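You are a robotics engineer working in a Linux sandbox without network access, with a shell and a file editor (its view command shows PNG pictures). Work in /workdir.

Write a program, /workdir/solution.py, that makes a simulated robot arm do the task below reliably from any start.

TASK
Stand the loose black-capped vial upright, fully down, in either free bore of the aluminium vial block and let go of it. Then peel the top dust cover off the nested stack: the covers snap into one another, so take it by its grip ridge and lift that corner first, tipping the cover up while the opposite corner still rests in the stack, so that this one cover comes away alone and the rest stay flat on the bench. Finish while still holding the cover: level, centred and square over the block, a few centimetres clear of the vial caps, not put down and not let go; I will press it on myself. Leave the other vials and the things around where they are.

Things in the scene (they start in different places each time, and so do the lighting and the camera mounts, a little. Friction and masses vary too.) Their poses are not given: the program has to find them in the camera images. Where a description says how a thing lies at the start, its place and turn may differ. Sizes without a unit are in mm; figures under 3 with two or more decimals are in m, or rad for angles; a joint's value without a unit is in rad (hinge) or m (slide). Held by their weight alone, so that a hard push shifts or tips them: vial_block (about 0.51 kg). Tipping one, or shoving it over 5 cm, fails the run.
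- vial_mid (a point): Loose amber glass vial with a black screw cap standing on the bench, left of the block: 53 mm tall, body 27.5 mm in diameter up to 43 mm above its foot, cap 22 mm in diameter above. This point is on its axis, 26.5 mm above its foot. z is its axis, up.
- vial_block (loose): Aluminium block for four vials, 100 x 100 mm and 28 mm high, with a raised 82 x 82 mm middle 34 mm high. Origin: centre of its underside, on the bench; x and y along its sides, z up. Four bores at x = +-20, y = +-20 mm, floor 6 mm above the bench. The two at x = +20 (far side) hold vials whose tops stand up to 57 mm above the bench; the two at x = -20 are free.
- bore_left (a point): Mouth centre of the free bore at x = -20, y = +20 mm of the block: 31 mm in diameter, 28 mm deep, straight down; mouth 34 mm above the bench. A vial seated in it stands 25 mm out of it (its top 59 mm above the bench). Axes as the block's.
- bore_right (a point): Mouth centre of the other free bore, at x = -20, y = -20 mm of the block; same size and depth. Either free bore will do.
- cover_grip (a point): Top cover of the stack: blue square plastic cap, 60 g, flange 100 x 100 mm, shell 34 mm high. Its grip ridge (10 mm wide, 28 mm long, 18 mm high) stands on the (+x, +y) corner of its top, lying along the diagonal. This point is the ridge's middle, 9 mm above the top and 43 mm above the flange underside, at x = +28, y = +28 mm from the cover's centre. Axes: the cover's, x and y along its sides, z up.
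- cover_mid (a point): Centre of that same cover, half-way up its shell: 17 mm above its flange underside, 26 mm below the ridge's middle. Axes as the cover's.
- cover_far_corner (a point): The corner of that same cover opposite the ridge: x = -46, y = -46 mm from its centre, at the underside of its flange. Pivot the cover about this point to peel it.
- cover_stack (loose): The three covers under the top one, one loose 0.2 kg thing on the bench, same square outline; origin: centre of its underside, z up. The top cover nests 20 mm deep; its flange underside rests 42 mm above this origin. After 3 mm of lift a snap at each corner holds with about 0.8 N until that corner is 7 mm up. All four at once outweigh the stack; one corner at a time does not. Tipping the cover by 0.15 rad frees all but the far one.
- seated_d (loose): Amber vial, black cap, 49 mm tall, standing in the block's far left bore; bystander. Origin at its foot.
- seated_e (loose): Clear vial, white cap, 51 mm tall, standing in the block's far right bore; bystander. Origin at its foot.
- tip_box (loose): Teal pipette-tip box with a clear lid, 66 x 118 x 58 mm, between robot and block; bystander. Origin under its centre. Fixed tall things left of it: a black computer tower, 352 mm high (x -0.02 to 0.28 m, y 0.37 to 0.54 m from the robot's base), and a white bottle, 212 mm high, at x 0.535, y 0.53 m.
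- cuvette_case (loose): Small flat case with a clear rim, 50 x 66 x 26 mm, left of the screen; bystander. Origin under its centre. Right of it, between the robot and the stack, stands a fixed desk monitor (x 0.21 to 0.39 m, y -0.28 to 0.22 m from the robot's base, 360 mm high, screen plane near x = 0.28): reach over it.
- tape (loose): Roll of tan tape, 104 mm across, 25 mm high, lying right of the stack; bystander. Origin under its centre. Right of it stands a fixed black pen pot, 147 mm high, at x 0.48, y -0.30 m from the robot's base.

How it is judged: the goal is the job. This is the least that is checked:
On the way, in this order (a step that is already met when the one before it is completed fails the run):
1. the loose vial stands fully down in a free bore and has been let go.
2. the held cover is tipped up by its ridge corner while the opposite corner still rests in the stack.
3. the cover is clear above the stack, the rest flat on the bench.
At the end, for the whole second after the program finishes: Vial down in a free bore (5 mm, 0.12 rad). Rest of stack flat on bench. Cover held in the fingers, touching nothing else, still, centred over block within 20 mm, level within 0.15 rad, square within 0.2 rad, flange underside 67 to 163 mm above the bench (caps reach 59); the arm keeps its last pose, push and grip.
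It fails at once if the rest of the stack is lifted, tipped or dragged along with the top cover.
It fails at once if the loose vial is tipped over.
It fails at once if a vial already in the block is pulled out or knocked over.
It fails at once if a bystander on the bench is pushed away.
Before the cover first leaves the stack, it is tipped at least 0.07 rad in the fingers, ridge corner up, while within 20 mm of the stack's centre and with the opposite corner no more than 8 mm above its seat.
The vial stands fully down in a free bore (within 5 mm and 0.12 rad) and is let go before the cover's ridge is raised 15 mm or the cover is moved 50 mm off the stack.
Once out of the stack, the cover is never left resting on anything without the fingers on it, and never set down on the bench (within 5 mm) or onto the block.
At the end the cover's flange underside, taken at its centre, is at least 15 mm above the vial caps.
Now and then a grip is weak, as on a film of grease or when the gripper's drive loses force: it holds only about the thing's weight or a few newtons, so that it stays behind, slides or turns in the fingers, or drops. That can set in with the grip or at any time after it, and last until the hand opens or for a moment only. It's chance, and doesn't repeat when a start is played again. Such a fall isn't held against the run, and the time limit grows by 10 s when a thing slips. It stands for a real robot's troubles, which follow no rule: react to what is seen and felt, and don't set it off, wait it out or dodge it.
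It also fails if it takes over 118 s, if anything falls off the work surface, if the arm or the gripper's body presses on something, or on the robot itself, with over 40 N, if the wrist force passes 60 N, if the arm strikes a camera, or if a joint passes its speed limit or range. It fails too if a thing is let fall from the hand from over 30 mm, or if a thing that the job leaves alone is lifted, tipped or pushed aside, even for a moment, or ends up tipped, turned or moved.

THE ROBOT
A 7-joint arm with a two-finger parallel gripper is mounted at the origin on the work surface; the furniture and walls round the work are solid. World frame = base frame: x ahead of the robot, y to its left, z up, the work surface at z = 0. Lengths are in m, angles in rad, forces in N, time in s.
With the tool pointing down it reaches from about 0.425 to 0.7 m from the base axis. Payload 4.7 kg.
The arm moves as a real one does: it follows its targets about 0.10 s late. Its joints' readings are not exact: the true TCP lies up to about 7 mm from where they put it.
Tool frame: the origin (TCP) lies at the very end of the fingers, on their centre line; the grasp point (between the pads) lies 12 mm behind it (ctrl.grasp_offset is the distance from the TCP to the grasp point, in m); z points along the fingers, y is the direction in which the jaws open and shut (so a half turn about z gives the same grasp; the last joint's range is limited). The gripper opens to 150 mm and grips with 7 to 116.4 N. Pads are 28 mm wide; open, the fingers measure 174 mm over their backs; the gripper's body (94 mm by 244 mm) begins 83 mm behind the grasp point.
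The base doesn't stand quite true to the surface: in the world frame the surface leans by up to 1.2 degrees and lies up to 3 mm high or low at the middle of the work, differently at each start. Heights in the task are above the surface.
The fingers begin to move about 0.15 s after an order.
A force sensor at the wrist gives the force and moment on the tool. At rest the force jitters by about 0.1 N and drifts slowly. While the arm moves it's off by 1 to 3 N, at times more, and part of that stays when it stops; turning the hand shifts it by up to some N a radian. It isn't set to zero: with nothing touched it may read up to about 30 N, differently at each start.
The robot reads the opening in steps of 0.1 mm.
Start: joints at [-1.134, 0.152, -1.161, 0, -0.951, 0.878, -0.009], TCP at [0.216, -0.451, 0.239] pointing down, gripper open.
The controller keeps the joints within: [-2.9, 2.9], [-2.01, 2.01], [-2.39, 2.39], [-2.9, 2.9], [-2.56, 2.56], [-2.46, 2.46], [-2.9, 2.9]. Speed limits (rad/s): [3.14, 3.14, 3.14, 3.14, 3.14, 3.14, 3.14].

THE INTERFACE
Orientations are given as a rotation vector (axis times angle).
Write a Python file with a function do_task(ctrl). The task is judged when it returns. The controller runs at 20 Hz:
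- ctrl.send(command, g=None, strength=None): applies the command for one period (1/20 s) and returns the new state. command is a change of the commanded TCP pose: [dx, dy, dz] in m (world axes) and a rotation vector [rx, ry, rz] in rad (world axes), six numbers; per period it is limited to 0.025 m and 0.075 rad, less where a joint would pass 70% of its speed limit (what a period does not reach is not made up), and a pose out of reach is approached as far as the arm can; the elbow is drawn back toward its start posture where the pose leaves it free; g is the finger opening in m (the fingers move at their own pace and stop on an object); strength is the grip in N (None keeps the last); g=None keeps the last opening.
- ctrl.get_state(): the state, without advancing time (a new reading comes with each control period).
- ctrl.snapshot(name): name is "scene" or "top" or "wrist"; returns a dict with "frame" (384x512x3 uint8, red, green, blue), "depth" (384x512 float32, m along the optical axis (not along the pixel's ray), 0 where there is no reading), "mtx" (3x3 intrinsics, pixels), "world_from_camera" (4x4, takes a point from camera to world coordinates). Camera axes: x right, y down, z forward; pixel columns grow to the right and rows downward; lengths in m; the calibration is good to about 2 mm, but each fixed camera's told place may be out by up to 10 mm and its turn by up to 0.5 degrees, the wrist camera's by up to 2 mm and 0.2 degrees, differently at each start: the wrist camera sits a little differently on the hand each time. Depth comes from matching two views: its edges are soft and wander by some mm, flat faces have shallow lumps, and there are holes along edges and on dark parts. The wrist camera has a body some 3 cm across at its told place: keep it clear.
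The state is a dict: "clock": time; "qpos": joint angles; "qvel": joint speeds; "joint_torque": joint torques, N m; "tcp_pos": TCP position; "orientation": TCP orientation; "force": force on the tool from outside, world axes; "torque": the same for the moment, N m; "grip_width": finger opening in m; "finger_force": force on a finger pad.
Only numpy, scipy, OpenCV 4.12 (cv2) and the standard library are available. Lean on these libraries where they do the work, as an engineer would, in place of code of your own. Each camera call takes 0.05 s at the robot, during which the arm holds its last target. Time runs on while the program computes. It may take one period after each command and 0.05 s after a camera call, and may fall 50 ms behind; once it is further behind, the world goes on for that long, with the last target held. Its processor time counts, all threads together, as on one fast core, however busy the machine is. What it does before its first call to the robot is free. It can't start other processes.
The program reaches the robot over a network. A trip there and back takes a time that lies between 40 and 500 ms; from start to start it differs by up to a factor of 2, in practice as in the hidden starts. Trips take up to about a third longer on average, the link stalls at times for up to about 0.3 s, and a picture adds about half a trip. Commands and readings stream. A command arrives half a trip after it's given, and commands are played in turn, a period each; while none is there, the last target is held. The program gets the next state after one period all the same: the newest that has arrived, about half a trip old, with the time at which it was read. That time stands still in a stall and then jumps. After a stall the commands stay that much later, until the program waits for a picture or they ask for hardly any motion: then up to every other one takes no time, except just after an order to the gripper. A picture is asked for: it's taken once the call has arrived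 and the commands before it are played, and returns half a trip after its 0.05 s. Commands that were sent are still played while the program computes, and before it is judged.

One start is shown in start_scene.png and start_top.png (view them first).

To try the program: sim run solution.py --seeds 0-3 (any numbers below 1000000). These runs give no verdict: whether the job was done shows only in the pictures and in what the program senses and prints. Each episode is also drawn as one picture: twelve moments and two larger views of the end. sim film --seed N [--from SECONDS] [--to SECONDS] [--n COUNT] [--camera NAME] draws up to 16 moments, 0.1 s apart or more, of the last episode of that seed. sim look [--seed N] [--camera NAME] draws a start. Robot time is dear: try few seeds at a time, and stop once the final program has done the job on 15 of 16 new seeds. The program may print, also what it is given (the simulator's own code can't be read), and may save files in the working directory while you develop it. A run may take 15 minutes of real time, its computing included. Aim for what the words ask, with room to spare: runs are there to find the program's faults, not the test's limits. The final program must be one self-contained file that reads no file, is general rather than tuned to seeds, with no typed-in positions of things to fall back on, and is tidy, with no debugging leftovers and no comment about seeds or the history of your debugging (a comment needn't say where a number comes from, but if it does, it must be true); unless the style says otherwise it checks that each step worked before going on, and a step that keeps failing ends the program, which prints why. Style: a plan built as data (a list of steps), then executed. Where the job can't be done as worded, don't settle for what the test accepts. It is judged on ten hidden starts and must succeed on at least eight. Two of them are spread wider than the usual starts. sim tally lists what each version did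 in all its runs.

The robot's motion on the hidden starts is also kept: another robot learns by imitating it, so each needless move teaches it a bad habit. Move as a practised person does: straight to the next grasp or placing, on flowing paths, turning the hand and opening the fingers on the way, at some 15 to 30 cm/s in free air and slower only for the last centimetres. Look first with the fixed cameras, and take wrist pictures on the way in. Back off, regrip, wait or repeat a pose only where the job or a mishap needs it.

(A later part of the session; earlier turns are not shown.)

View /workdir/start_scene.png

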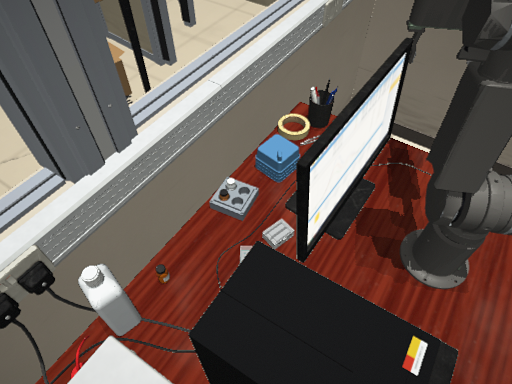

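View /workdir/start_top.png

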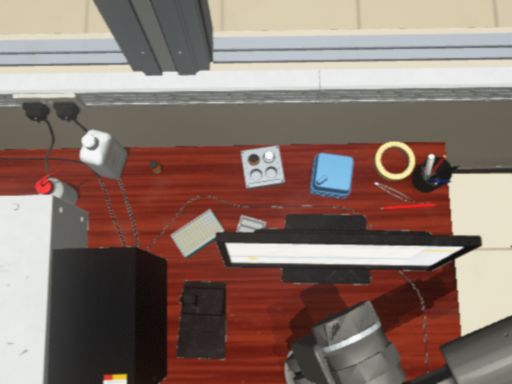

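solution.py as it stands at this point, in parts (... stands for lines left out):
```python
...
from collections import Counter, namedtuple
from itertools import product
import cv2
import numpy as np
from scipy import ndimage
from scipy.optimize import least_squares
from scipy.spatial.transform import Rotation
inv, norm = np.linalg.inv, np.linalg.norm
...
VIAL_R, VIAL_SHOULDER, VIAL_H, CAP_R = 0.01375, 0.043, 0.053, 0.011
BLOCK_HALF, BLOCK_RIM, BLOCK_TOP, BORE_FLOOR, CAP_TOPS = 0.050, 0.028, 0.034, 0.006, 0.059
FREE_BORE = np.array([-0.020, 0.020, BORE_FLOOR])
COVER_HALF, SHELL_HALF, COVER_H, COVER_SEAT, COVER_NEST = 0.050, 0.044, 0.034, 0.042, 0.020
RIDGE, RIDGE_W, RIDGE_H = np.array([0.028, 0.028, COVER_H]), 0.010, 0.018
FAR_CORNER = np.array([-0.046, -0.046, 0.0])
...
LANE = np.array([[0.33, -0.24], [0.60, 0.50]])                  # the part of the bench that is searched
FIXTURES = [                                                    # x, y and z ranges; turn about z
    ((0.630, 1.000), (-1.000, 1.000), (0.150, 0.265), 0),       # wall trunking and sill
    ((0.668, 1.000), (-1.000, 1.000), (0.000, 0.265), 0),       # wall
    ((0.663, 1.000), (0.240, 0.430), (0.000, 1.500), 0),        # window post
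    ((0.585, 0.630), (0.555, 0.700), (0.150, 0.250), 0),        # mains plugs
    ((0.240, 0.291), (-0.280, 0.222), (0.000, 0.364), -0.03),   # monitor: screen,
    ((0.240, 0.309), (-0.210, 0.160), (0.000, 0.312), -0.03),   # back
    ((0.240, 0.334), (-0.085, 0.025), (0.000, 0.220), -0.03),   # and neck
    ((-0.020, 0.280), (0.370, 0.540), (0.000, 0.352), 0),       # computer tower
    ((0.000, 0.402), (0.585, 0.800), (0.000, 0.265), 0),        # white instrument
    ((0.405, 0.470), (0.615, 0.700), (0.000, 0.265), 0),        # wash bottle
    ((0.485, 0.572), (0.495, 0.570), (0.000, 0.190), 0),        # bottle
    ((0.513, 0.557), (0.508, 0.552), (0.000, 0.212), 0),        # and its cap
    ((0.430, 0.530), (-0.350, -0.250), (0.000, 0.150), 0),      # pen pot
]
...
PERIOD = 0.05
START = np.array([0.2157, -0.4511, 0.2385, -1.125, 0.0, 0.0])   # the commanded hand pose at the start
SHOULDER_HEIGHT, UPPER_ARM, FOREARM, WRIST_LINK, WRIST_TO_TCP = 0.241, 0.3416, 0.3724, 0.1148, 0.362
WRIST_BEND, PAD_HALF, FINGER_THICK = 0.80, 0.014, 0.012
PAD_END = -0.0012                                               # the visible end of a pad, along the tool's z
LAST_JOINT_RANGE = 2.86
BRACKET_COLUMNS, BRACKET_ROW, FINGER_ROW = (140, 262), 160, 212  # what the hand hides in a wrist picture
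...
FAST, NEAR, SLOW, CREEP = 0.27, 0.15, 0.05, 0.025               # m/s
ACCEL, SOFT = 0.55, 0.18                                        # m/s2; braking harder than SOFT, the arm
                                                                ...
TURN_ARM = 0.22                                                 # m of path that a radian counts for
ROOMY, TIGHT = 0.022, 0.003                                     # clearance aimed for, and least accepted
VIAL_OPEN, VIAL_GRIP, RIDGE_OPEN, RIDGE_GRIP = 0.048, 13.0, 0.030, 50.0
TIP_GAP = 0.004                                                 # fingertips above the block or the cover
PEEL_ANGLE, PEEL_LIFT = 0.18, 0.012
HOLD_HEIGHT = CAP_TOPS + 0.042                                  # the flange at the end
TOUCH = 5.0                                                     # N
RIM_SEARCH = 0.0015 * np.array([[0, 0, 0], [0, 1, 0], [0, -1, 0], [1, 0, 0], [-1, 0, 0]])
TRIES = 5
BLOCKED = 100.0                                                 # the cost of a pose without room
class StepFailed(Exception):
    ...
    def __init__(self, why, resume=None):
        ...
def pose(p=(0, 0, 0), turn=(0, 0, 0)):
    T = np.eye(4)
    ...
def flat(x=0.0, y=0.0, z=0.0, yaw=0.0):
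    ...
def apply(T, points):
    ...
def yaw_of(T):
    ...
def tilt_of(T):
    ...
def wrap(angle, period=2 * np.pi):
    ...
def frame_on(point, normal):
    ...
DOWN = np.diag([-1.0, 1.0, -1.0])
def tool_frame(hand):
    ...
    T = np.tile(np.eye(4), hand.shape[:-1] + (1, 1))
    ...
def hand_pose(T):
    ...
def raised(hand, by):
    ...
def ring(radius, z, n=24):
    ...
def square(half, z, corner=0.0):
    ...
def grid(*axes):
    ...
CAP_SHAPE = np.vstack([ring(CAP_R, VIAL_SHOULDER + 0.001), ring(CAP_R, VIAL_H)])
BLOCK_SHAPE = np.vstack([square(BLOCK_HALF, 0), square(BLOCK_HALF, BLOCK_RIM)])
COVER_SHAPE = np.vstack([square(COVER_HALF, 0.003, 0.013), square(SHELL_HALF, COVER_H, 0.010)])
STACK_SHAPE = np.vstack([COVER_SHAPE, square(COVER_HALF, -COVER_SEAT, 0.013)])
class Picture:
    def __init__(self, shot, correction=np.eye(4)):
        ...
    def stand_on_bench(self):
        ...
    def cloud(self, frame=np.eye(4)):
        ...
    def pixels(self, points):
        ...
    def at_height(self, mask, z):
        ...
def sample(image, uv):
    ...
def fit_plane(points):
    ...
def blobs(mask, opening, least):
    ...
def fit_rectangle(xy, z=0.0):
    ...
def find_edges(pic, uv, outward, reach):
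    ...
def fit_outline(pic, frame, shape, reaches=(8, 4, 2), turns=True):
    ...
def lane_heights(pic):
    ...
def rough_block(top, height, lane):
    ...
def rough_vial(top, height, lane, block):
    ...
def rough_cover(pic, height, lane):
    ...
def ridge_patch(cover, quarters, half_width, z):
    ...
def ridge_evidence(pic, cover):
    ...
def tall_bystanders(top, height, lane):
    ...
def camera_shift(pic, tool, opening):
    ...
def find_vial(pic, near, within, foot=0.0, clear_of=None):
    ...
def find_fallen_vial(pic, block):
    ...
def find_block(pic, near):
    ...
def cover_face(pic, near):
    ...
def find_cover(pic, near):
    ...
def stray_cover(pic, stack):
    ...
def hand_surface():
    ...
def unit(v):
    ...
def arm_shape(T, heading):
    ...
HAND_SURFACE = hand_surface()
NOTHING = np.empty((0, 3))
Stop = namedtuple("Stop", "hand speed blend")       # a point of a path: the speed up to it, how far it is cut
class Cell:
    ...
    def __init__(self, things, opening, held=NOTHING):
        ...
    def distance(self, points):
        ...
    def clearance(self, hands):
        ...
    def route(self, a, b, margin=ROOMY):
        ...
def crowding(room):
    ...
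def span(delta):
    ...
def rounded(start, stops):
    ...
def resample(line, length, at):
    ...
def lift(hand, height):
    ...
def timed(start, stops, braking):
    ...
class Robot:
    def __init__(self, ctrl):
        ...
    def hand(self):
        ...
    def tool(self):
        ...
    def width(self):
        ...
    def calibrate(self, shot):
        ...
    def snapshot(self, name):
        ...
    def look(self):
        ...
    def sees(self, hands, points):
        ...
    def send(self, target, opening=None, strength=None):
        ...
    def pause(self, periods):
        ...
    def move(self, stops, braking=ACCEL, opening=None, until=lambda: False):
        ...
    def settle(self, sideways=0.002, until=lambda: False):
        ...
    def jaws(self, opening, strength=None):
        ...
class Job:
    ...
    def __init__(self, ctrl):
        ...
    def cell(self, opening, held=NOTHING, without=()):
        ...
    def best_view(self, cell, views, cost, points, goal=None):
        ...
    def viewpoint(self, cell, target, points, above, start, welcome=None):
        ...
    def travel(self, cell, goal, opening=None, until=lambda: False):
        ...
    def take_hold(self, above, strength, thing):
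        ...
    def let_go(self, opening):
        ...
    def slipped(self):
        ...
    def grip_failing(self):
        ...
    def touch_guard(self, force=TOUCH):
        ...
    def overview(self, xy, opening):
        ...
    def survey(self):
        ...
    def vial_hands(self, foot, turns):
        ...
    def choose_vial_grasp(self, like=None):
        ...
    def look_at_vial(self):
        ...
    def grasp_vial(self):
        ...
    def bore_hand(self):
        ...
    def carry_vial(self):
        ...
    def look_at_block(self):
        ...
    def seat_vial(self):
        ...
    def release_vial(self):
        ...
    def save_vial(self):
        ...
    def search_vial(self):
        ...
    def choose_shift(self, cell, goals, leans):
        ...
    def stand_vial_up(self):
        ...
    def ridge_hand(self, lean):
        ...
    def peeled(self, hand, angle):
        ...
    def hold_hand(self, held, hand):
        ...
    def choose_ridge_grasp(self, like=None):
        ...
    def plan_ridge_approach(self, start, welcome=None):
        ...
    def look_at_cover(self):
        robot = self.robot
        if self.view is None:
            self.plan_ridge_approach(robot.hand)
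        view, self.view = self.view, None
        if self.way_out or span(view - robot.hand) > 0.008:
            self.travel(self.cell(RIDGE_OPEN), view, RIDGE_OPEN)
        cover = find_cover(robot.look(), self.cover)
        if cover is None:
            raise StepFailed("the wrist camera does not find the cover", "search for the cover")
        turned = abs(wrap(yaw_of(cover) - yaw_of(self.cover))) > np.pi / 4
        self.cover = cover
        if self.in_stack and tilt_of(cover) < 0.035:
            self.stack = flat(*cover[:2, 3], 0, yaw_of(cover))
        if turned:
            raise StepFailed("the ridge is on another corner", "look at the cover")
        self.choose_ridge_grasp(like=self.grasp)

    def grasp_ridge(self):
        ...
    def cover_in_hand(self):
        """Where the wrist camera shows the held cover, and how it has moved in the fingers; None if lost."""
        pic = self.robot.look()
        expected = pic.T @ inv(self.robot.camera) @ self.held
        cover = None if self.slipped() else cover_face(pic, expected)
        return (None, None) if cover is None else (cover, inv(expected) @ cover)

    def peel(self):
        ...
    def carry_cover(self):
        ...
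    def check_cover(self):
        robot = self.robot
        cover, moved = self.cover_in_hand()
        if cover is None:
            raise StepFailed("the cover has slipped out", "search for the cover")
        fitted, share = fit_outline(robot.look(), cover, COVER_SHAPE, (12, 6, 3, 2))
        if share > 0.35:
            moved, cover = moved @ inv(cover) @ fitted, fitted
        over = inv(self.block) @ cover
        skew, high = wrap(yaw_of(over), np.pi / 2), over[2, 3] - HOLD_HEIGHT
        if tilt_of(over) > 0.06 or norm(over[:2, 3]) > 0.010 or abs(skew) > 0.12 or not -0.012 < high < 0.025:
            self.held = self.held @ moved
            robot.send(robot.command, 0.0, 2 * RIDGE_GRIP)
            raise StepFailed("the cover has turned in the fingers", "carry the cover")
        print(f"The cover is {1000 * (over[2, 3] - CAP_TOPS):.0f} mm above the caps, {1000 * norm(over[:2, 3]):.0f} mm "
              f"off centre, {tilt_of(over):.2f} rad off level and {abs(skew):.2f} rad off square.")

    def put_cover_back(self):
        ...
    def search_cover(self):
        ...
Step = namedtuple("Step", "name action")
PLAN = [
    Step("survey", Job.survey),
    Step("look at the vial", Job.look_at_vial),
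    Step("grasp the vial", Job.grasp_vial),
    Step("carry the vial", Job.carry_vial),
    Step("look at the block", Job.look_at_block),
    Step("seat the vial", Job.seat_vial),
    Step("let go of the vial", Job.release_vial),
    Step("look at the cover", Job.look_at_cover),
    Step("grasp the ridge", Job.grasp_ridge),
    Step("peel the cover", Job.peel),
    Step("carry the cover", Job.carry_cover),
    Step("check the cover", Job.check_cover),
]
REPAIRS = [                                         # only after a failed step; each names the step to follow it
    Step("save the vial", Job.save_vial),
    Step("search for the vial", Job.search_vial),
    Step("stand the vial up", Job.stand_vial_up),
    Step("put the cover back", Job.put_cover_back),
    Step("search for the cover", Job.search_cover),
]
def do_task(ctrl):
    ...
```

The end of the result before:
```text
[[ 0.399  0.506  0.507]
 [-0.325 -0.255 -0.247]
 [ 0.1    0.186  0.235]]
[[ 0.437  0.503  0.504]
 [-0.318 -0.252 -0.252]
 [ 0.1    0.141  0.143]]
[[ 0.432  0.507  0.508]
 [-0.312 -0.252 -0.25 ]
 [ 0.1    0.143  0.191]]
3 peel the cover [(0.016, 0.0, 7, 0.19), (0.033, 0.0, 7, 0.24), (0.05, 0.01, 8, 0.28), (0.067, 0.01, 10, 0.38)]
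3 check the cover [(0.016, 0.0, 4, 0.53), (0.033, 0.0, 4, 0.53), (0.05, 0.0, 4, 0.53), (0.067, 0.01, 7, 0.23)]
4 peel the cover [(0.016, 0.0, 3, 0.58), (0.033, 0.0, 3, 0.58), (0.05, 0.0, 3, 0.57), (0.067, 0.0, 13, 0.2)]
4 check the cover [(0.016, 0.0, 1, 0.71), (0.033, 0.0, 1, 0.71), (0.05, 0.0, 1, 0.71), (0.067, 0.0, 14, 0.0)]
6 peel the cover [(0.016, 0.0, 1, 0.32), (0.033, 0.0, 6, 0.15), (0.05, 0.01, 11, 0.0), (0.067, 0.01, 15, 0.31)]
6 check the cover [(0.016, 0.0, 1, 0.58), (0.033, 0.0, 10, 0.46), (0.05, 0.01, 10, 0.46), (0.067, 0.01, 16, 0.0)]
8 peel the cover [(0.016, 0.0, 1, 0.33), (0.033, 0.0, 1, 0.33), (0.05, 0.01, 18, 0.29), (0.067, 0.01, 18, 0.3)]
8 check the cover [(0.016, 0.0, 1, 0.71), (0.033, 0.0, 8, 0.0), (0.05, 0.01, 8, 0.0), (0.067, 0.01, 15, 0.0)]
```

```bash
cd /workdir; python3 - <<'E'
s=open('solution.py').read()
a='''        return (None, None) if cover is None else (cover, inv(expected) @ cover)
'''
assert a in s
s=s.replace(a,'''        if cover is None:
            return None, None
        pinched = RIDGE + [0, 0, RIDGE_H / 2]                       # it can only have turned about this point
        cover = cover @ flat(*(apply(inv(cover) @ expected, pinched) - pinched)[:2])
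        return cover, inv(expected) @ cover
''').replace("# it can only have turned about this point","# it turns about this point")
open('solution.py','w').write(s)
E
awk 'length>120{print FILENAME": "FNR": "length}' solution.py; sed -n 1,75p solution.py; echo ......; sed -n '/^class Robot/,$p' solution.py | head -330
```

```bash
cd /workdir; sed -n '/    def release_vial/,$p' solution.py
```

```text
solution.py: 292: 125
solution.py: 403: 122
solution.py: 863: 121
solution.py: 884: 123
solution.py: 905: 129
"""Stand the loose vial in the block, then peel the top dust cover and hold it over the block.

The fixed cameras give a rough layout; a wrist picture on the way in to each grasp or placing gives
the exact pose.  The work lies in a lane between the monitor and the wall trunking that is hardly
wider than the hand, so the hand's turn and lean and every path are chosen against a box model.
The job itself is the list PLAN at the end of the file.

Things and hand poses are kept in the bench frame: the world frame, tipped onto the measured bench top.
A hand pose is six numbers: x, y, z of the TCP; the heading of the wrist camera's side of the hand;
the lean of the hand toward that side; and a roll.  With no lean or roll the fingers point down.
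"""
from collections import Counter, namedtuple
from itertools import product

import cv2
import numpy as np
from scipy import ndimage
from scipy.optimize import least_squares
from scipy.spatial.transform import Rotation

inv, norm = np.linalg.inv, np.linalg.norm

# ---------------------------------------------------------------- the things (m)
VIAL_R, VIAL_SHOULDER, VIAL_H, CAP_R = 0.01375, 0.043, 0.053, 0.011
BLOCK_HALF, BLOCK_RIM, BLOCK_TOP, BORE_FLOOR, CAP_TOPS = 0.050, 0.028, 0.034, 0.006, 0.059
FREE_BORE = np.array([-0.020, 0.020, BORE_FLOOR])
COVER_HALF, SHELL_HALF, COVER_H, COVER_SEAT, COVER_NEST = 0.050, 0.044, 0.034, 0.042, 0.020
RIDGE, RIDGE_W, RIDGE_H = np.array([0.028, 0.028, COVER_H]), 0.010, 0.018
FAR_CORNER = np.array([-0.046, -0.046, 0.0])

# ---------------------------------------------------------------- the work cell (m)
LANE = np.array([[0.33, -0.24], [0.60, 0.50]])                  # the part of the bench that is searched
FIXTURES = [                                                    # x, y and z ranges; turn about z
    ((0.630, 1.000), (-1.000, 1.000), (0.150, 0.265), 0),       # wall trunking and sill
    ((0.668, 1.000), (-1.000, 1.000), (0.000, 0.265), 0),       # wall
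    ((0.663, 1.000), (0.240, 0.430), (0.000, 1.500), 0),        # window post
    ((0.585, 0.630), (0.555, 0.700), (0.150, 0.250), 0),        # mains plugs
    ((0.240, 0.291), (-0.280, 0.222), (0.000, 0.364), -0.03),   # monitor: screen,
    ((0.240, 0.309), (-0.210, 0.160), (0.000, 0.312), -0.03),   # back
    ((0.240, 0.334), (-0.085, 0.025), (0.000, 0.220), -0.03),   # and neck
    ((-0.020, 0.280), (0.370, 0.540), (0.000, 0.352), 0),       # computer tower
    ((0.000, 0.402), (0.585, 0.800), (0.000, 0.265), 0),        # white instrument
    ((0.405, 0.470), (0.615, 0.700), (0.000, 0.265), 0),        # wash bottle
    ((0.485, 0.572), (0.495, 0.570), (0.000, 0.190), 0),        # bottle
    ((0.513, 0.557), (0.508, 0.552), (0.000, 0.212), 0),        # and its cap
    ((0.430, 0.530), (-0.350, -0.250), (0.000, 0.150), 0),      # pen pot
]

# ---------------------------------------------------------------- the robot
PERIOD = 0.05
START = np.array([0.2157, -0.4511, 0.2385, -1.125, 0.0, 0.0])   # the commanded hand pose at the start
SHOULDER_HEIGHT, UPPER_ARM, FOREARM, WRIST_LINK, WRIST_TO_TCP = 0.241, 0.3416, 0.3724, 0.1148, 0.362
WRIST_BEND, PAD_HALF, FINGER_THICK = 0.80, 0.014, 0.012
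PAD_END = -0.0012                                               # the visible end of a pad, along the tool's z
LAST_JOINT_RANGE = 2.86
BRACKET_COLUMNS, BRACKET_ROW, FINGER_ROW = (140, 262), 160, 212  # what the hand hides in a wrist picture

# ---------------------------------------------------------------- how the job is done
FAST, NEAR, SLOW, CREEP = 0.27, 0.15, 0.05, 0.025               # m/s
ACCEL, SOFT = 0.55, 0.18                                        # m/s2; braking harder than SOFT, the arm
                                                                # coasts some mm through its gears' play
TURN_ARM = 0.22                                                 # m of path that a radian counts for
ROOMY, TIGHT = 0.022, 0.003                                     # clearance aimed for, and least accepted
VIAL_OPEN, VIAL_GRIP, RIDGE_OPEN, RIDGE_GRIP = 0.048, 13.0, 0.030, 50.0
TIP_GAP = 0.004                                                 # fingertips above the block or the cover
PEEL_ANGLE, PEEL_LIFT = 0.18, 0.012
HOLD_HEIGHT = CAP_TOPS + 0.042                                  # the flange at the end
TOUCH = 5.0                                                     # N
RIM_SEARCH = 0.0015 * np.array([[0, 0, 0], [0, 1, 0], [0, -1, 0], [1, 0, 0], [-1, 0, 0]])
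TRIES = 5
BLOCKED = 100.0                                                 # the cost of a pose without room


class StepFailed(Exception):
    """A step did not work; `resume` names the step to go on from (None: it cannot be mended)."""
......
class Robot:
    def __init__(self, ctrl):
        self.ctrl, self.state = ctrl, ctrl.get_state()
        self.command = tool_frame(START)
        self.bench = np.eye(4)
        self.correction = np.eye(4)
        self.camera = self.K = None
        self.picture = None                         # the last wrist picture, until the arm is commanded again

    @property
    def hand(self):
        """The commanded hand pose."""
        return hand_pose(inv(self.bench) @ self.command)

    @property
    def tool(self):
        """The tool frame as last read."""
        return inv(self.bench) @ pose(self.state["tcp_pos"], self.state["orientation"])

    @property
    def width(self):
        return self.state["grip_width"]

    def calibrate(self, shot):
        """Learn the wrist camera's place on the hand, correcting it by where it sees the pads."""
        pic, tool = Picture(shot), self.bench @ self.tool
        told = inv(tool) @ pic.T
        self.camera, self.K = pose(camera_shift(pic, tool, self.width)) @ told, pic.K
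        self.correction = inv(told) @ self.camera

    def snapshot(self, name):
        shot = self.ctrl.snapshot(name)
        self.state = self.ctrl.get_state()
        return shot

    def look(self):
        """A wrist picture; it also renews the bench frame."""
        if self.picture is None:
            self.pause(2)
            self.picture = Picture(self.snapshot("wrist"), self.correction)
            self.bench = self.picture.stand_on_bench()
        return self.picture

    def sees(self, hands, points):
        """For each hand pose, whether the wrist camera has all the points in plain view."""
        into = self.K @ inv(tool_frame(hands) @ self.camera)[:, :3]
        c = into @ np.c_[points, np.ones(len(points))].T
        u, v = c[:, 0] / c[:, 2], c[:, 1] / c[:, 2]
        bracket = (u > BRACKET_COLUMNS[0]) & (u < BRACKET_COLUMNS[1]) & (v > BRACKET_ROW)
        return np.all((u > 10) & (u < 2 * self.K[0, 2] - 14) & (v > 10) & (v < FINGER_ROW) & ~bracket, axis=1)

    def send(self, target, opening=None, strength=None):
        turn = Rotation.from_matrix(target[:3, :3] @ self.command[:3, :3].T).as_rotvec()
        self.state = self.ctrl.send(np.r_[target[:3, 3] - self.command[:3, 3], turn], opening, strength)
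        self.command, self.picture = target, None

    def pause(self, periods):
        for _ in range(periods):
            self.send(self.command)

    def move(self, stops, braking=ACCEL, opening=None, until=lambda: False):
        """Follow a path; if `until` comes true on the way, brake and return True."""
        for i, target in enumerate(self.bench @ tool_frame(timed(self.hand, stops, braking))):
            step = target[:3, 3] - self.command[:3, 3]
            self.send(target, opening if i == 0 else None)
            if until():
                for share in (0.6, 0.3):
                    self.send(pose(share * step) @ self.command)
                return True
        return False

    def settle(self, sideways=0.002, until=lambda: False):
        """Wait until the readings show the arm at rest on its target; True if `until` comes true first."""
        for _ in range(30):
            if until():
                return True
            off = self.state["tcp_pos"] - self.command[:3, 3]
            if norm(off[:2]) < sideways and abs(off[2]) < 0.002 and abs(self.state["qvel"][0]) < 0.008:
                break
            self.pause(1)
        return False

    def jaws(self, opening, strength=None):
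        """Open or close the fingers and wait until they have arrived or stopped on something."""
        start, widths = self.width, {}
        self.send(self.command, opening, strength)
        for _ in range(40):
            self.pause(1)
            widths[self.state["clock"]] = self.width
            last = list(widths.values())[-2:]
            stopped = abs(self.width - start) > 0.002 and len(last) == 2 and np.ptp(last) < 0.0003
            if stopped or abs(self.width - opening) < 0.003:
                break


# ---------------------------------------------------------------- the job
class Job:
    """What is known of the scene, and the steps of the plan."""

    def __init__(self, ctrl):
        self.robot = Robot(ctrl)
        self.vial = self.block = self.stack = self.cover = None     # frames of the things
        self.fallen = None                                          # the vial's frame, should it come to lie
        self.bystanders = []
        self.grasp = self.view = None                               # hand poses: the next grasp, the look at it
        self.held = None                                            # the held thing in the tool frame
        self.gripped = self.pad_force = None                        # the readings when it was taken
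        self.way_out = []                                           # stops that the next path begins with
        self.rim_touches = 0
        self.in_stack = True                                        # whether the top cover still nests in the stack

    # ---- shared by the steps
    def cell(self, opening, held=NOTHING, without=()):
        things = {
            "block": [(self.block, [BLOCK_HALF, BLOCK_HALF, BLOCK_TOP]),
                      (self.block @ flat(x=0.020), [VIAL_R, 0.020 + VIAL_R, CAP_TOPS])],
            "vial": [(self.vial, [VIAL_R, VIAL_R, VIAL_H])],
            "stack": [(self.stack, [COVER_HALF, COVER_HALF, COVER_SEAT + COVER_NEST])],
            "cover": [(self.cover, [COVER_HALF, COVER_HALF, COVER_H]),
                      (self.cover @ flat(*RIDGE), [RIDGE_W, RIDGE_W, RIDGE_H])],
        }
        boxes = [box for name in things if name not in without for box in things[name]]
        return Cell(boxes + self.bystanders, opening, held)

    def best_view(self, cell, views, cost, points, goal=None):
        """The cheapest of the hand poses that has the points in view and room there and on to the goal."""
        order = np.argsort(cost)
        order = order[self.robot.sees(views[order], points)]
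        views, cost, total = views[order], cost[order], np.full(len(order), np.inf)
        for i in range(0, len(views), 60):
            if cost[i] > total.min():
                break
            some = slice(i, i + 60)
            room = cell.clearance(views[some])
            if goal is not None:
                room = np.minimum(room, cell.clearance(0.6 * views[some] + 0.4 * goal))
            total[some] = cost[some] + 0.15 * crowding(room)
        if not (total < 0.15 * BLOCKED).any():
            raise StepFailed("there is no clear place to look from")
        return views[total.argmin()]

    def viewpoint(self, cell, target, points, above, start, welcome=None):
        """A hand pose on the way from `start` to `target`, turned as there, that has the points in view.

        One that also shows the `welcome` points is worth a somewhat longer way.
        """
        offsets = grid(np.arange(-0.13, 0.041, 0.01), np.arange(-0.12, 0.121, 0.015), np.arange(above, 0.22, 0.02))
        views = target + np.c_[apply(flat(yaw=target[3]), offsets), np.zeros_like(offsets)]
        cost = norm(views[:, :3] - start[:3], axis=1) + 2.5 * norm(offsets, axis=1)
        if welcome is not None:
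            cost += 0.08 * ~self.robot.sees(views, welcome)
        return self.best_view(cell, views, cost, points, raised(target, above))

    def travel(self, cell, goal, opening=None, until=lambda: False):
        way_out, self.way_out = self.way_out, []
        start = way_out[-1].hand if way_out else self.robot.hand
        return self.robot.move(way_out + cell.route(start, goal), ACCEL, opening, until)

    def take_hold(self, above, strength, thing):
        """Go from the viewpoint in over the grasp, down onto it, and close the fingers."""
        robot = self.robot
        over = raised(self.grasp, above)
        detour = Cell([], robot.width).route(robot.hand, over, ROOMY / 3)[:-1]
        robot.move(detour + [Stop(over, NEAR, above / 2), Stop(self.grasp, NEAR, 0)], SOFT)
        robot.settle(0.001)
        robot.jaws(0.0, strength)
        self.held, self.gripped, self.pad_force = inv(robot.tool) @ thing, robot.width, strength

    def let_go(self, opening):
        """Open the fingers; the next path begins straight up."""
        self.robot.jaws(opening)
        self.way_out = lift(self.robot.hand, 0.050)

    def slipped(self):
        return self.robot.width < self.gripped - 0.002

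    def grip_failing(self):
        return self.slipped() or self.robot.state["finger_force"] < 0.3 * self.pad_force

    def touch_guard(self, force=TOUCH):
        """A test for whether the hand is pushed up by that much more than it is now."""
        free = self.robot.state["force"][2]
        return lambda: self.robot.state["force"][2] > free + force

    def overview(self, xy, opening):
        """A wrist picture from high up of the bench round a place."""
        robot = self.robot
        centre, cell = np.r_[min(xy[0], 0.49), xy[1], 0], self.cell(opening)
        self.way_out = self.way_out or lift(robot.hand, 0.030)
        target = np.r_[centre + [0, 0, 0.12], robot.hand[3], 0, 0]
        self.travel(cell, self.viewpoint(cell, target, centre + ring(0.10, 0.03, 8), 0.05, robot.hand), opening)
        return robot.look()

    # ---- looking round
    def survey(self):
        robot = self.robot
        shots = {name: robot.snapshot(name) for name in ("top", "scene", "wrist")}
        robot.calibrate(shots["wrist"])
        top, side = Picture(shots["top"]), Picture(shots["scene"])
        robot.bench = top.stand_on_bench()
        side.stand_on_bench()
        heights = lane_heights(top)
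        self.block = rough_block(top, *heights)
        self.vial = rough_vial(top, *heights, self.block)
        self.bystanders = tall_bystanders(top, *heights)
        cover, from_side = rough_cover(top, *heights), rough_cover(side, *lane_heights(side))
        evidence = ridge_evidence(top, cover)
        evidence += np.roll(ridge_evidence(side, from_side), round((yaw_of(from_side) - yaw_of(cover)) / (np.pi / 2)))
        self.cover = cover @ flat(yaw=evidence.argmax() * np.pi / 2)
        self.stack = cover @ flat(z=-COVER_SEAT)

    # ---- the vial
    def vial_hands(self, foot, turns):
        """Hand poses, one for each heading and lean, that hold a vial with its foot there.

        The pads take the body below its shoulder, yet so high that the fingertips will clear the block.
        A leaning hand takes it nearer the pads' lower corner.
        """
        heading, lean = turns.T
        aside = -PAD_HALF * np.sin(lean)
        height = BLOCK_TOP - BORE_FLOOR + TIP_GAP + abs(aside * np.tan(lean)) + 0.003 * abs(lean)
        return np.c_[foot + np.c_[aside * np.cos(heading), aside * np.sin(heading), height], turns, 0 * lean]

    def choose_vial_grasp(self, like=None):
        """The least turn and lean with room at the vial and at the bore.

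        The first, rough choice also wants room to look from; the exact one stays close to it (`like`).
        """
        turns = grid(np.arange(-1.5, 1.51, 0.15), np.arange(-0.40, 0.21, 0.05))
        hands, bare = self.vial_hands(self.vial[:3, 3], turns), Cell([], VIAL_OPEN)
        at_bore = self.vial_hands(apply(self.block, FREE_BORE), turns * [0, 1] + [yaw_of(self.block), 0])
        room = np.minimum(self.cell(VIAL_OPEN, without=["vial"]).clearance(hands), bare.clearance(raised(hands, 0.05)))
        cost = crowding(room) + crowding(bare.clearance(at_bore))
        cost += 0.7 * abs(turns[:, 0] - yaw_of(self.block)) + 1.5 * abs(turns[:, 1])
        if like is None:
            back = np.c_[np.cos(turns[:, 0]), np.sin(turns[:, 0]), np.zeros((len(turns), 4))]
            cost += 40 * np.maximum(ROOMY - bare.clearance(raised(hands - 0.05 * back, 0.05)), 0)
        else:
            cost += abs(turns - like[3:5]) @ [2, 5]
            if cost.min() >= BLOCKED:
                raise StepFailed("there is no room for the hand at the vial")
        self.grasp = hands[cost.argmin()]

    def look_at_vial(self):
        robot = self.robot
        self.choose_vial_grasp()
        cell, around = self.cell(VIAL_OPEN), apply(self.vial, ring(0.030, VIAL_H, 8))
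        self.travel(cell, self.viewpoint(cell, self.grasp, around, 0.05, robot.hand), VIAL_OPEN)
        pic = robot.look()
        vial, share = find_vial(pic, self.vial, 0.035), 0
        if vial is not None:
            vial, share = fit_outline(pic, flat(*vial[:2, 3]), CAP_SHAPE, (4, 3, 2), turns=False)
        if share < 0.45:
            raise StepFailed("the wrist camera does not find the vial", "search for the vial")
        if self.held is None:                                       # the top camera's error is the same for all
            shift = pose(vial[:3, 3] - self.vial[:3, 3])
            self.block, self.stack, self.cover = shift @ self.block, shift @ self.stack, shift @ self.cover
            self.bystanders = [(shift @ frame, half) for frame, half in self.bystanders]
        self.vial = vial
        self.choose_vial_grasp(like=self.grasp)

    def grasp_vial(self):
        self.take_hold(0.048, VIAL_GRIP, self.vial)
        if not 2 * CAP_R - 0.002 < self.gripped < 2 * VIAL_R + 0.002 or self.grip_failing():
            self.let_go(VIAL_OPEN)
            raise StepFailed("the fingers have no firm hold of the vial", "look at the vial")
        self.held[1, 3] -= apply(self.held, [0, 0, VIAL_SHOULDER])[1]   # the jaws have centred it
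        self.way_out = lift(self.grasp, 0.055)

    def bore_hand(self):
        """The hand pose that stands the held vial on the floor of the bore, as far as the fingertips allow."""
        foot = apply(self.block, FREE_BORE + RIM_SEARCH[self.rim_touches % len(RIM_SEARCH)])
        turn = flat(yaw=yaw_of(self.block) - hand_pose(inv(self.held))[3])
        hand = hand_pose(pose(foot) @ turn @ inv(self.held))
        hand[2] = max(hand[2] - 0.0005, BLOCK_TOP + 0.75 * TIP_GAP + PAD_HALF * abs(np.sin(hand[4])))
        return hand

    def carry_vial(self):
        robot = self.robot
        cell = self.cell(2 * VIAL_R, apply(self.held, ring(VIAL_R, 0, 6)), without=["vial"])
        corners = apply(self.block, square(BLOCK_HALF, BLOCK_RIM))
        if self.travel(cell, self.viewpoint(cell, self.bore_hand(), corners, 0.06, robot.hand), until=self.grip_failing):
            raise StepFailed("the vial is slipping", "save the vial")

    def look_at_block(self):
        pic = self.robot.look()
        if self.slipped():
            raise StepFailed("the vial is slipping", "save the vial")
        block, share = find_block(pic, self.block)
        if share < 0.5:
            raise StepFailed("the wrist camera does not find the block", "carry the vial")
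        self.block = block

    def seat_vial(self):
        robot, seated, depth = self.robot, self.bore_hand(), BLOCK_TOP - BORE_FLOOR
        high, hover = raised(seated, depth + 0.028), raised(seated, depth + 0.004)
        over = [Stop(hover, NEAR, 0)]
        if norm(robot.hand[:2] - seated[:2]) > 0.005:
            over.insert(0, Stop(high, NEAR, 0.018))
        if robot.move(over, SOFT, until=self.slipped) or robot.settle(0.0006, until=self.slipped):
            raise StepFailed("the vial is slipping", "save the vial")
        touches = self.touch_guard()
        for down in ([Stop(raised(seated, depth - 0.008), CREEP, 0.001), Stop(seated, SLOW, 0)], [Stop(seated, CREEP, 0)]):
            if not (robot.move(down, SOFT, until=touches) or robot.settle(until=touches)):
                break
            if robot.tool[2, 3] < seated[2] + depth / 2:            # so deep, it is the floor
                break
            robot.settle(until=lambda: not touches())               # a vial that only grazed the rim slides in
            if touches() or len(down) == 1:
                self.rim_touches += 1
                robot.move([Stop(hover, SLOW, 0)], SOFT)
                raise StepFailed("the vial caught on the rim of the bore", "seat the vial")
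        self.vial = self.block @ pose(FREE_BORE)

    def release_vial(self):
        """Let go, and look at the vial from the viewpoint for the cover or from a place on the way there."""
        robot = self.robot
        self.let_go(0.040)
        start, cell = self.way_out[-1].hand, self.cell(0.040)
        cap = apply(self.vial, ring(CAP_R + 0.003, VIAL_H, 8))
        self.plan_ridge_approach(start, welcome=cap)
        view = self.view
        if not robot.sees([view], cap)[0]:
            ways = grid(np.linspace(0, 0.9, 10), np.arange(-0.1, 0.041, 0.02), np.arange(-0.06, 0.1, 0.03), (0, 0.03, 0.06, 0.1))
            views = start + ways[:, :1] * (view - start) + np.c_[ways[:, 1:], np.zeros((len(ways), 3))]
            view = self.best_view(cell, views, span(views - start) + span(view - views), cap)
        self.travel(cell, view)
        vial = find_vial(robot.look(), self.vial, 0.011, BORE_FLOOR)
        if vial is None or vial[2, 3] > BORE_FLOOR + 0.004:
            raise StepFailed("the vial is not fully down in the bore", "search for the vial")
```

```text
    def release_vial(self):
        """Let go, and look at the vial from the viewpoint for the cover or from a place on the way there."""
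        robot = self.robot
        self.let_go(0.040)
        start, cell = self.way_out[-1].hand, self.cell(0.040)
        cap = apply(self.vial, ring(CAP_R + 0.003, VIAL_H, 8))
        self.plan_ridge_approach(start, welcome=cap)
        view = self.view
        if not robot.sees([view], cap)[0]:
            ways = grid(np.linspace(0, 0.9, 10), np.arange(-0.1, 0.041, 0.02), np.arange(-0.06, 0.1, 0.03), (0, 0.03, 0.06, 0.1))
            views = start + ways[:, :1] * (view - start) + np.c_[ways[:, 1:], np.zeros((len(ways), 3))]
            view = self.best_view(cell, views, span(views - start) + span(view - views), cap)
        self.travel(cell, view)
        vial = find_vial(robot.look(), self.vial, 0.011, BORE_FLOOR)
        if vial is None or vial[2, 3] > BORE_FLOOR + 0.004:
            raise StepFailed("the vial is not fully down in the bore", "search for the vial")

    def save_vial(self):
        """After a slip: fetch the vial anew, set it back for a fresh grip, or carry on if the bore is nearer."""
        robot = self.robot
        robot.settle(0.005)
        back, ahead = (norm(robot.hand[:2] - place[:2]) for place in (self.grasp, apply(self.block, FREE_BORE)))
        if robot.width < CAP_R:
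            return "look at the vial" if back < 0.05 else "search for the vial"
        sunk = VIAL_SHOULDER + 0.002 - inv(self.held)[2, 3] if self.slipped() else 0
        if back > ahead:
            self.held, self.gripped, self.pad_force = self.held @ flat(z=-sunk), robot.width, 0
            return "carry the vial" if ahead > 0.02 else "seat the vial"
        down = raised(self.grasp, sunk)
        over = raised(down, max(robot.hand[2] - down[2], 0))
        robot.move([Stop(over, NEAR, 0.01), Stop(down, SLOW, 0)], SOFT, until=lambda: robot.width < CAP_R)
        robot.settle()
        self.let_go(VIAL_OPEN)
        return "look at the vial"

    def search_vial(self):
        """Find a lost vial: in a free bore, or standing or lying on the bench."""
        pic = self.overview(self.vial[:2, 3] if self.held is None else self.robot.hand[:2], VIAL_OPEN)
        for side in (1, -1):
            vial = find_vial(pic, self.block @ pose(FREE_BORE * [1, side, 1]), 0.011, BORE_FLOOR)
            if vial is not None and vial[2, 3] < BORE_FLOOR + 0.004:
                self.vial, self.view = vial, None
                return "look at the cover"
        vial = find_vial(pic, self.vial, 0.5, clear_of=self.block)
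        if vial is not None:
            self.vial = flat(*vial[:2, 3])
            return "look at the vial"
        self.fallen = find_fallen_vial(pic, self.block)
        if self.fallen is None:
            raise StepFailed("the vial is not to be seen, in a free bore or on the bench")
        return "stand the vial up"

    def choose_shift(self, cell, goals, leans):
        """The cost, the two hand poses and the goal of the best way to put the lying vial at one of the goals."""
        along, xy = self.fallen[:3, 2], apply(self.fallen, [0, 0, 0.018])[:2]
        options = []
        for lean, side in product(leans, (1, -1)):
            heading = np.arctan2(side * along[1], side * along[0])
            grasp = np.r_[xy, TIP_GAP + PAD_HALF * abs(np.sin(lean)), heading, side * lean, 0]
            room = cell.clearance([grasp, raised(grasp, 0.05)]).min()
            if room >= TIGHT:
                ends = hand_pose(goals @ inv(self.fallen) @ tool_frame(grasp))
                room = np.minimum(room, np.minimum(cell.clearance(ends), cell.clearance(raised(ends, 0.05))))
                cost = crowding(room) + 0.3 * (abs(ends[:, 3] - heading) + abs(heading - self.robot.hand[3]))
                cost += 10 * (goals[:, 2, 2].max() - goals[:, 2, 2])    # the more upright, the better
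                options.append((cost.min(), grasp, ends[cost.argmin()], goals[cost.argmin()]))
        return min(options, key=lambda option: option[0], default=(BLOCKED, None, None, None))

    def stand_vial_up(self):
        """Take the lying vial with the hand leaning toward its cap, and swing it upright onto the bench.

        The hand can lean far only along the lane, so a vial that lies otherwise is first turned that way.
        """
        robot, cell = self.robot, self.cell(VIAL_OPEN, without=["vial"])
        spots = grid((0.47, 0.49), self.block[1, 3] + np.array([0.12, 0.16, 0.20]))
        stands = [flat(*spot, VIAL_R * np.sin(tip), yaw) @ pose(turn=(0, tip, 0))
                  for spot, yaw, tip in product(spots, (-1.85, -1.6, -1.35, 1.35, 1.6, 1.85), (0, 0.15, 0.30))]
        cost, self.grasp, end, goal = self.choose_shift(cell, np.array(stands), (0.45, 0.60, 0.75))
        upright = cost < BLOCKED
        if not upright:
            beds = [flat(*spot, VIAL_R, -np.pi / 2) @ pose(turn=(0, np.pi / 2, 0)) for spot in spots]
            cost, self.grasp, end, goal = self.choose_shift(cell, np.array(beds), (0, -0.3, 0.3))
            if cost >= BLOCKED:
                raise StepFailed("there is no room for the hand at the fallen vial")
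        self.travel(cell, raised(self.grasp, 0.06))
        self.take_hold(0.035, VIAL_GRIP, self.fallen)
        self.way_out = lift(self.grasp, 0.05)
        if self.gripped < 2 * CAP_R or self.travel(cell, raised(end, 0.045), until=self.slipped):
            self.let_go(VIAL_OPEN)
            raise StepFailed("the fallen vial got away", "search for the vial")
        robot.settle()
        down = [Stop(raised(end, 0.006), SLOW, 0.001), Stop(raised(end, -0.002), CREEP, 0)]
        robot.move(down, SOFT, until=self.touch_guard())
        robot.settle()
        self.let_go(VIAL_OPEN)
        if not upright:
            raise StepFailed("the vial had to be turned first", "search for the vial")
        self.vial = flat(*goal[:2, 3])
        return "look at the vial"

    # ---- the cover
    def ridge_hand(self, lean):
        """The hand pose on the ridge, the wrist camera over the cover's middle."""
        outward, up = 0.004 * np.sin(lean), TIP_GAP + PAD_HALF * abs(np.sin(lean))
        return hand_pose(self.cover @ flat(*RIDGE, np.pi / 4) @ tool_frame([outward, 0, up, np.pi, lean, 0]))

    def peeled(self, hand, angle):
        """The hand pose after tipping the cover by `angle` about its far corner."""
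        corner = self.cover @ pose(FAR_CORNER)
        return hand_pose(corner @ pose(turn=angle * unit(np.array([1, -1, 0]))) @ inv(corner) @ tool_frame(hand))

    def hold_hand(self, held, hand):
        """The best hand pose, coming from `hand`, that holds the cover square over the block, and its cost."""
        options = grid(range(4), (0, -0.04, 0.04, -0.08, 0.08), (0, 0.012))
        covers = [self.block @ flat(0, 0, HOLD_HEIGHT + up, k * np.pi / 2 + skew) for k, skew, up in options]
        hands = np.array([hand_pose(cover @ inv(held)) for cover in covers])
        cost = crowding(Cell([], RIDGE_W).clearance(hands)) + abs(hands[:, 3] - hand[3]) + abs(options) @ [0, 8, 25]
        return hands[cost.argmin()], cost.min()

    def choose_ridge_grasp(self, like=None):
        """The least lean with room for the grasp, the peel and the last pose."""
        options = []
        cell = Cell([], RIDGE_OPEN) if self.in_stack else self.cell(RIDGE_OPEN, without=["cover"])
        for lean in np.arange(-0.30, 0.66, 0.05):
            hand = self.ridge_hand(lean)
            peeled = self.peeled(hand, PEEL_ANGLE * self.in_stack)
            cost = crowding(cell.clearance([hand, raised(hand, 0.04), peeled, raised(peeled, 0.04)]).min())
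            options.append((cost + 1.2 * abs(lean + 0.05) + (0 if like is None else 3 * abs(lean - like[4])), hand))
        best = np.inf
        for cost, hand in sorted(options, key=lambda option: option[0]):
            if cost < best:
                cost += 0.7 * self.hold_hand(inv(tool_frame(hand)) @ self.cover, hand)[1]
                if cost < best:
                    best, self.grasp = cost, hand
        if like is not None and best >= 0.7 * BLOCKED:
            raise StepFailed("there is no room for the hand at the ridge")

    def plan_ridge_approach(self, start, welcome=None):
        self.choose_ridge_grasp()
        outline = np.vstack([square(SHELL_HALF, COVER_H, 0.01), RIDGE + ring(0.02, RIDGE_H, 6)])
        self.view = self.viewpoint(self.cell(RIDGE_OPEN), self.grasp, apply(self.cover, outline), 0.05, start, welcome)

    def look_at_cover(self):
        robot = self.robot
        if self.view is None:
            self.plan_ridge_approach(robot.hand)
        view, self.view = self.view, None
        if self.way_out or span(view - robot.hand) > 0.008:
            self.travel(self.cell(RIDGE_OPEN), view, RIDGE_OPEN)
        cover = find_cover(robot.look(), self.cover)
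        if cover is None:
            raise StepFailed("the wrist camera does not find the cover", "search for the cover")
        turned = abs(wrap(yaw_of(cover) - yaw_of(self.cover))) > np.pi / 4
        self.cover = cover
        if self.in_stack and tilt_of(cover) < 0.035:
            self.stack = flat(*cover[:2, 3], 0, yaw_of(cover))
        if turned:
            raise StepFailed("the ridge is on another corner", "look at the cover")
        self.choose_ridge_grasp(like=self.grasp)

    def grasp_ridge(self):
        self.take_hold(0.042, RIDGE_GRIP, self.cover)
        if abs(self.gripped - RIDGE_W) > 0.003 or self.grip_failing():
            self.let_go(RIDGE_OPEN)
            raise StepFailed("the fingers have no firm hold of the ridge", "look at the cover")

    def cover_in_hand(self):
        """Where the wrist camera shows the held cover, and how it has moved in the fingers; None if lost."""
        pic = self.robot.look()
        expected = pic.T @ inv(self.robot.camera) @ self.held
        cover = None if self.slipped() else cover_face(pic, expected)
        if cover is None:
            return None, None
        pinched = RIDGE + [0, 0, RIDGE_H / 2]                       # it turns about this point
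        cover = cover @ flat(*(apply(inv(cover) @ expected, pinched) - pinched)[:2])
        return cover, inv(expected) @ cover

    def peel(self):
        """Tip the cover about its far corner, then lift that corner just past its snap."""
        robot = self.robot
        angle = max(PEEL_ANGLE - tilt_of(self.cover), 0.05)
        arc = [self.peeled(self.grasp, a) for a in np.linspace(0, angle, 7)[1:]] if self.in_stack else []
        up = raised(arc[-1] if arc else self.grasp, PEEL_LIFT)
        if robot.move([Stop(hand, CREEP, 0.004) for hand in arc] + [Stop(up, SLOW, 0)], SOFT, until=self.grip_failing):
            raise StepFailed("the ridge is slipping", "put the cover back")
        cover, moved = self.cover_in_hand()
        if cover is None or self.grip_failing() or tilt_of(moved) > 0.06 or apply(moved, FAR_CORNER)[2] < -0.005:
            raise StepFailed("the cover did not follow the fingers", "put the cover back")
        self.held, self.in_stack = self.held @ moved, False
        self.way_out = lift(robot.hand, 0.042)

    def carry_cover(self):
        robot = self.robot
        cell = self.cell(RIDGE_W, apply(self.held, square(COVER_HALF, 0, 0.013)), without=["cover"])
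        hold, cost = self.hold_hand(self.held, robot.hand)
        if cost >= BLOCKED:
            raise StepFailed("there is no room for the hand to hold the cover level over the block")
        if self.travel(cell, hold, until=self.slipped):
            raise StepFailed("the cover has slipped out", "search for the cover")

    def check_cover(self):
        robot = self.robot
        cover, moved = self.cover_in_hand()
        if cover is None:
            raise StepFailed("the cover has slipped out", "search for the cover")
        fitted, share = fit_outline(robot.look(), cover, COVER_SHAPE, (12, 6, 3, 2))
        if share > 0.35:
            moved, cover = moved @ inv(cover) @ fitted, fitted
        over = inv(self.block) @ cover
        skew, high = wrap(yaw_of(over), np.pi / 2), over[2, 3] - HOLD_HEIGHT
        if tilt_of(over) > 0.06 or norm(over[:2, 3]) > 0.010 or abs(skew) > 0.12 or not -0.012 < high < 0.025:
            self.held = self.held @ moved
            robot.send(robot.command, 0.0, 2 * RIDGE_GRIP)
            raise StepFailed("the cover has turned in the fingers", "carry the cover")
        print(f"The cover is {1000 * (over[2, 3] - CAP_TOPS):.0f} mm above the caps, {1000 * norm(over[:2, 3]):.0f} mm "
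              f"off centre, {tilt_of(over):.2f} rad off level and {abs(skew):.2f} rad off square.")

    def put_cover_back(self):
        """After a slip, before the cover has come away: lower it to where it lay, for a fresh grip."""
        robot = self.robot
        robot.settle(0.005)
        if not self.slipped():
            robot.send(robot.command, 0.0, VIAL_GRIP)               # lightly, so that it gives before it presses
            robot.move([Stop(self.grasp, CREEP, 0)], SOFT, until=self.slipped)
            robot.settle()
        self.let_go(RIDGE_OPEN)
        return "look at the cover"

    def search_cover(self):
        """Find a lost cover, wherever it has come to lie."""
        place = self.stack if self.in_stack else self.robot.tool @ self.held
        cover = stray_cover(self.overview(place[:2, 3], RIDGE_OPEN), self.stack)
        cover = None if cover is None else find_cover(self.robot.look(), cover)
        if cover is None or tilt_of(cover) > 0.6:
            raise StepFailed("the cover is not to be seen with its ridge up")
        self.cover, self.view = cover, None
        self.in_stack = norm(apply(inv(self.stack), cover[:3, 3]) - [0, 0, COVER_SEAT]) < 0.020
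        return "look at the cover"


# ---------------------------------------------------------------- the plan
Step = namedtuple("Step", "name action")
PLAN = [
    Step("survey", Job.survey),
    Step("look at the vial", Job.look_at_vial),
    Step("grasp the vial", Job.grasp_vial),
    Step("carry the vial", Job.carry_vial),
    Step("look at the block", Job.look_at_block),
    Step("seat the vial", Job.seat_vial),
    Step("let go of the vial", Job.release_vial),
    Step("look at the cover", Job.look_at_cover),
    Step("grasp the ridge", Job.grasp_ridge),
    Step("peel the cover", Job.peel),
    Step("carry the cover", Job.carry_cover),
    Step("check the cover", Job.check_cover),
]
REPAIRS = [                                         # only after a failed step; each names the step to follow it
    Step("save the vial", Job.save_vial),
    Step("search for the vial", Job.search_vial),
    Step("stand the vial up", Job.stand_vial_up),
    Step("put the cover back", Job.put_cover_back),
    Step("search for the cover", Job.search_cover),
]


def do_task(ctrl):
    job, failures = Job(ctrl), Counter()
    actions = dict(PLAN + REPAIRS)
    after = {step.name: following.name for step, following in zip(PLAN, PLAN[1:])}
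    name = PLAN[0].name
    while name is not None:
        try:
            name = actions[name](job) or after.get(name)
        except StepFailed as trouble:
            failures[name] += 1
            if trouble.resume is None or failures[name] >= TRIES:
                print(f"Stopped at '{name}': {trouble}.")
                return
            print(f"'{name}': {trouble}; going on with '{trouble.resume}'.")
            name = trouble.resume
    print("Done: the vial is in the block and the cover is held over it.")
```

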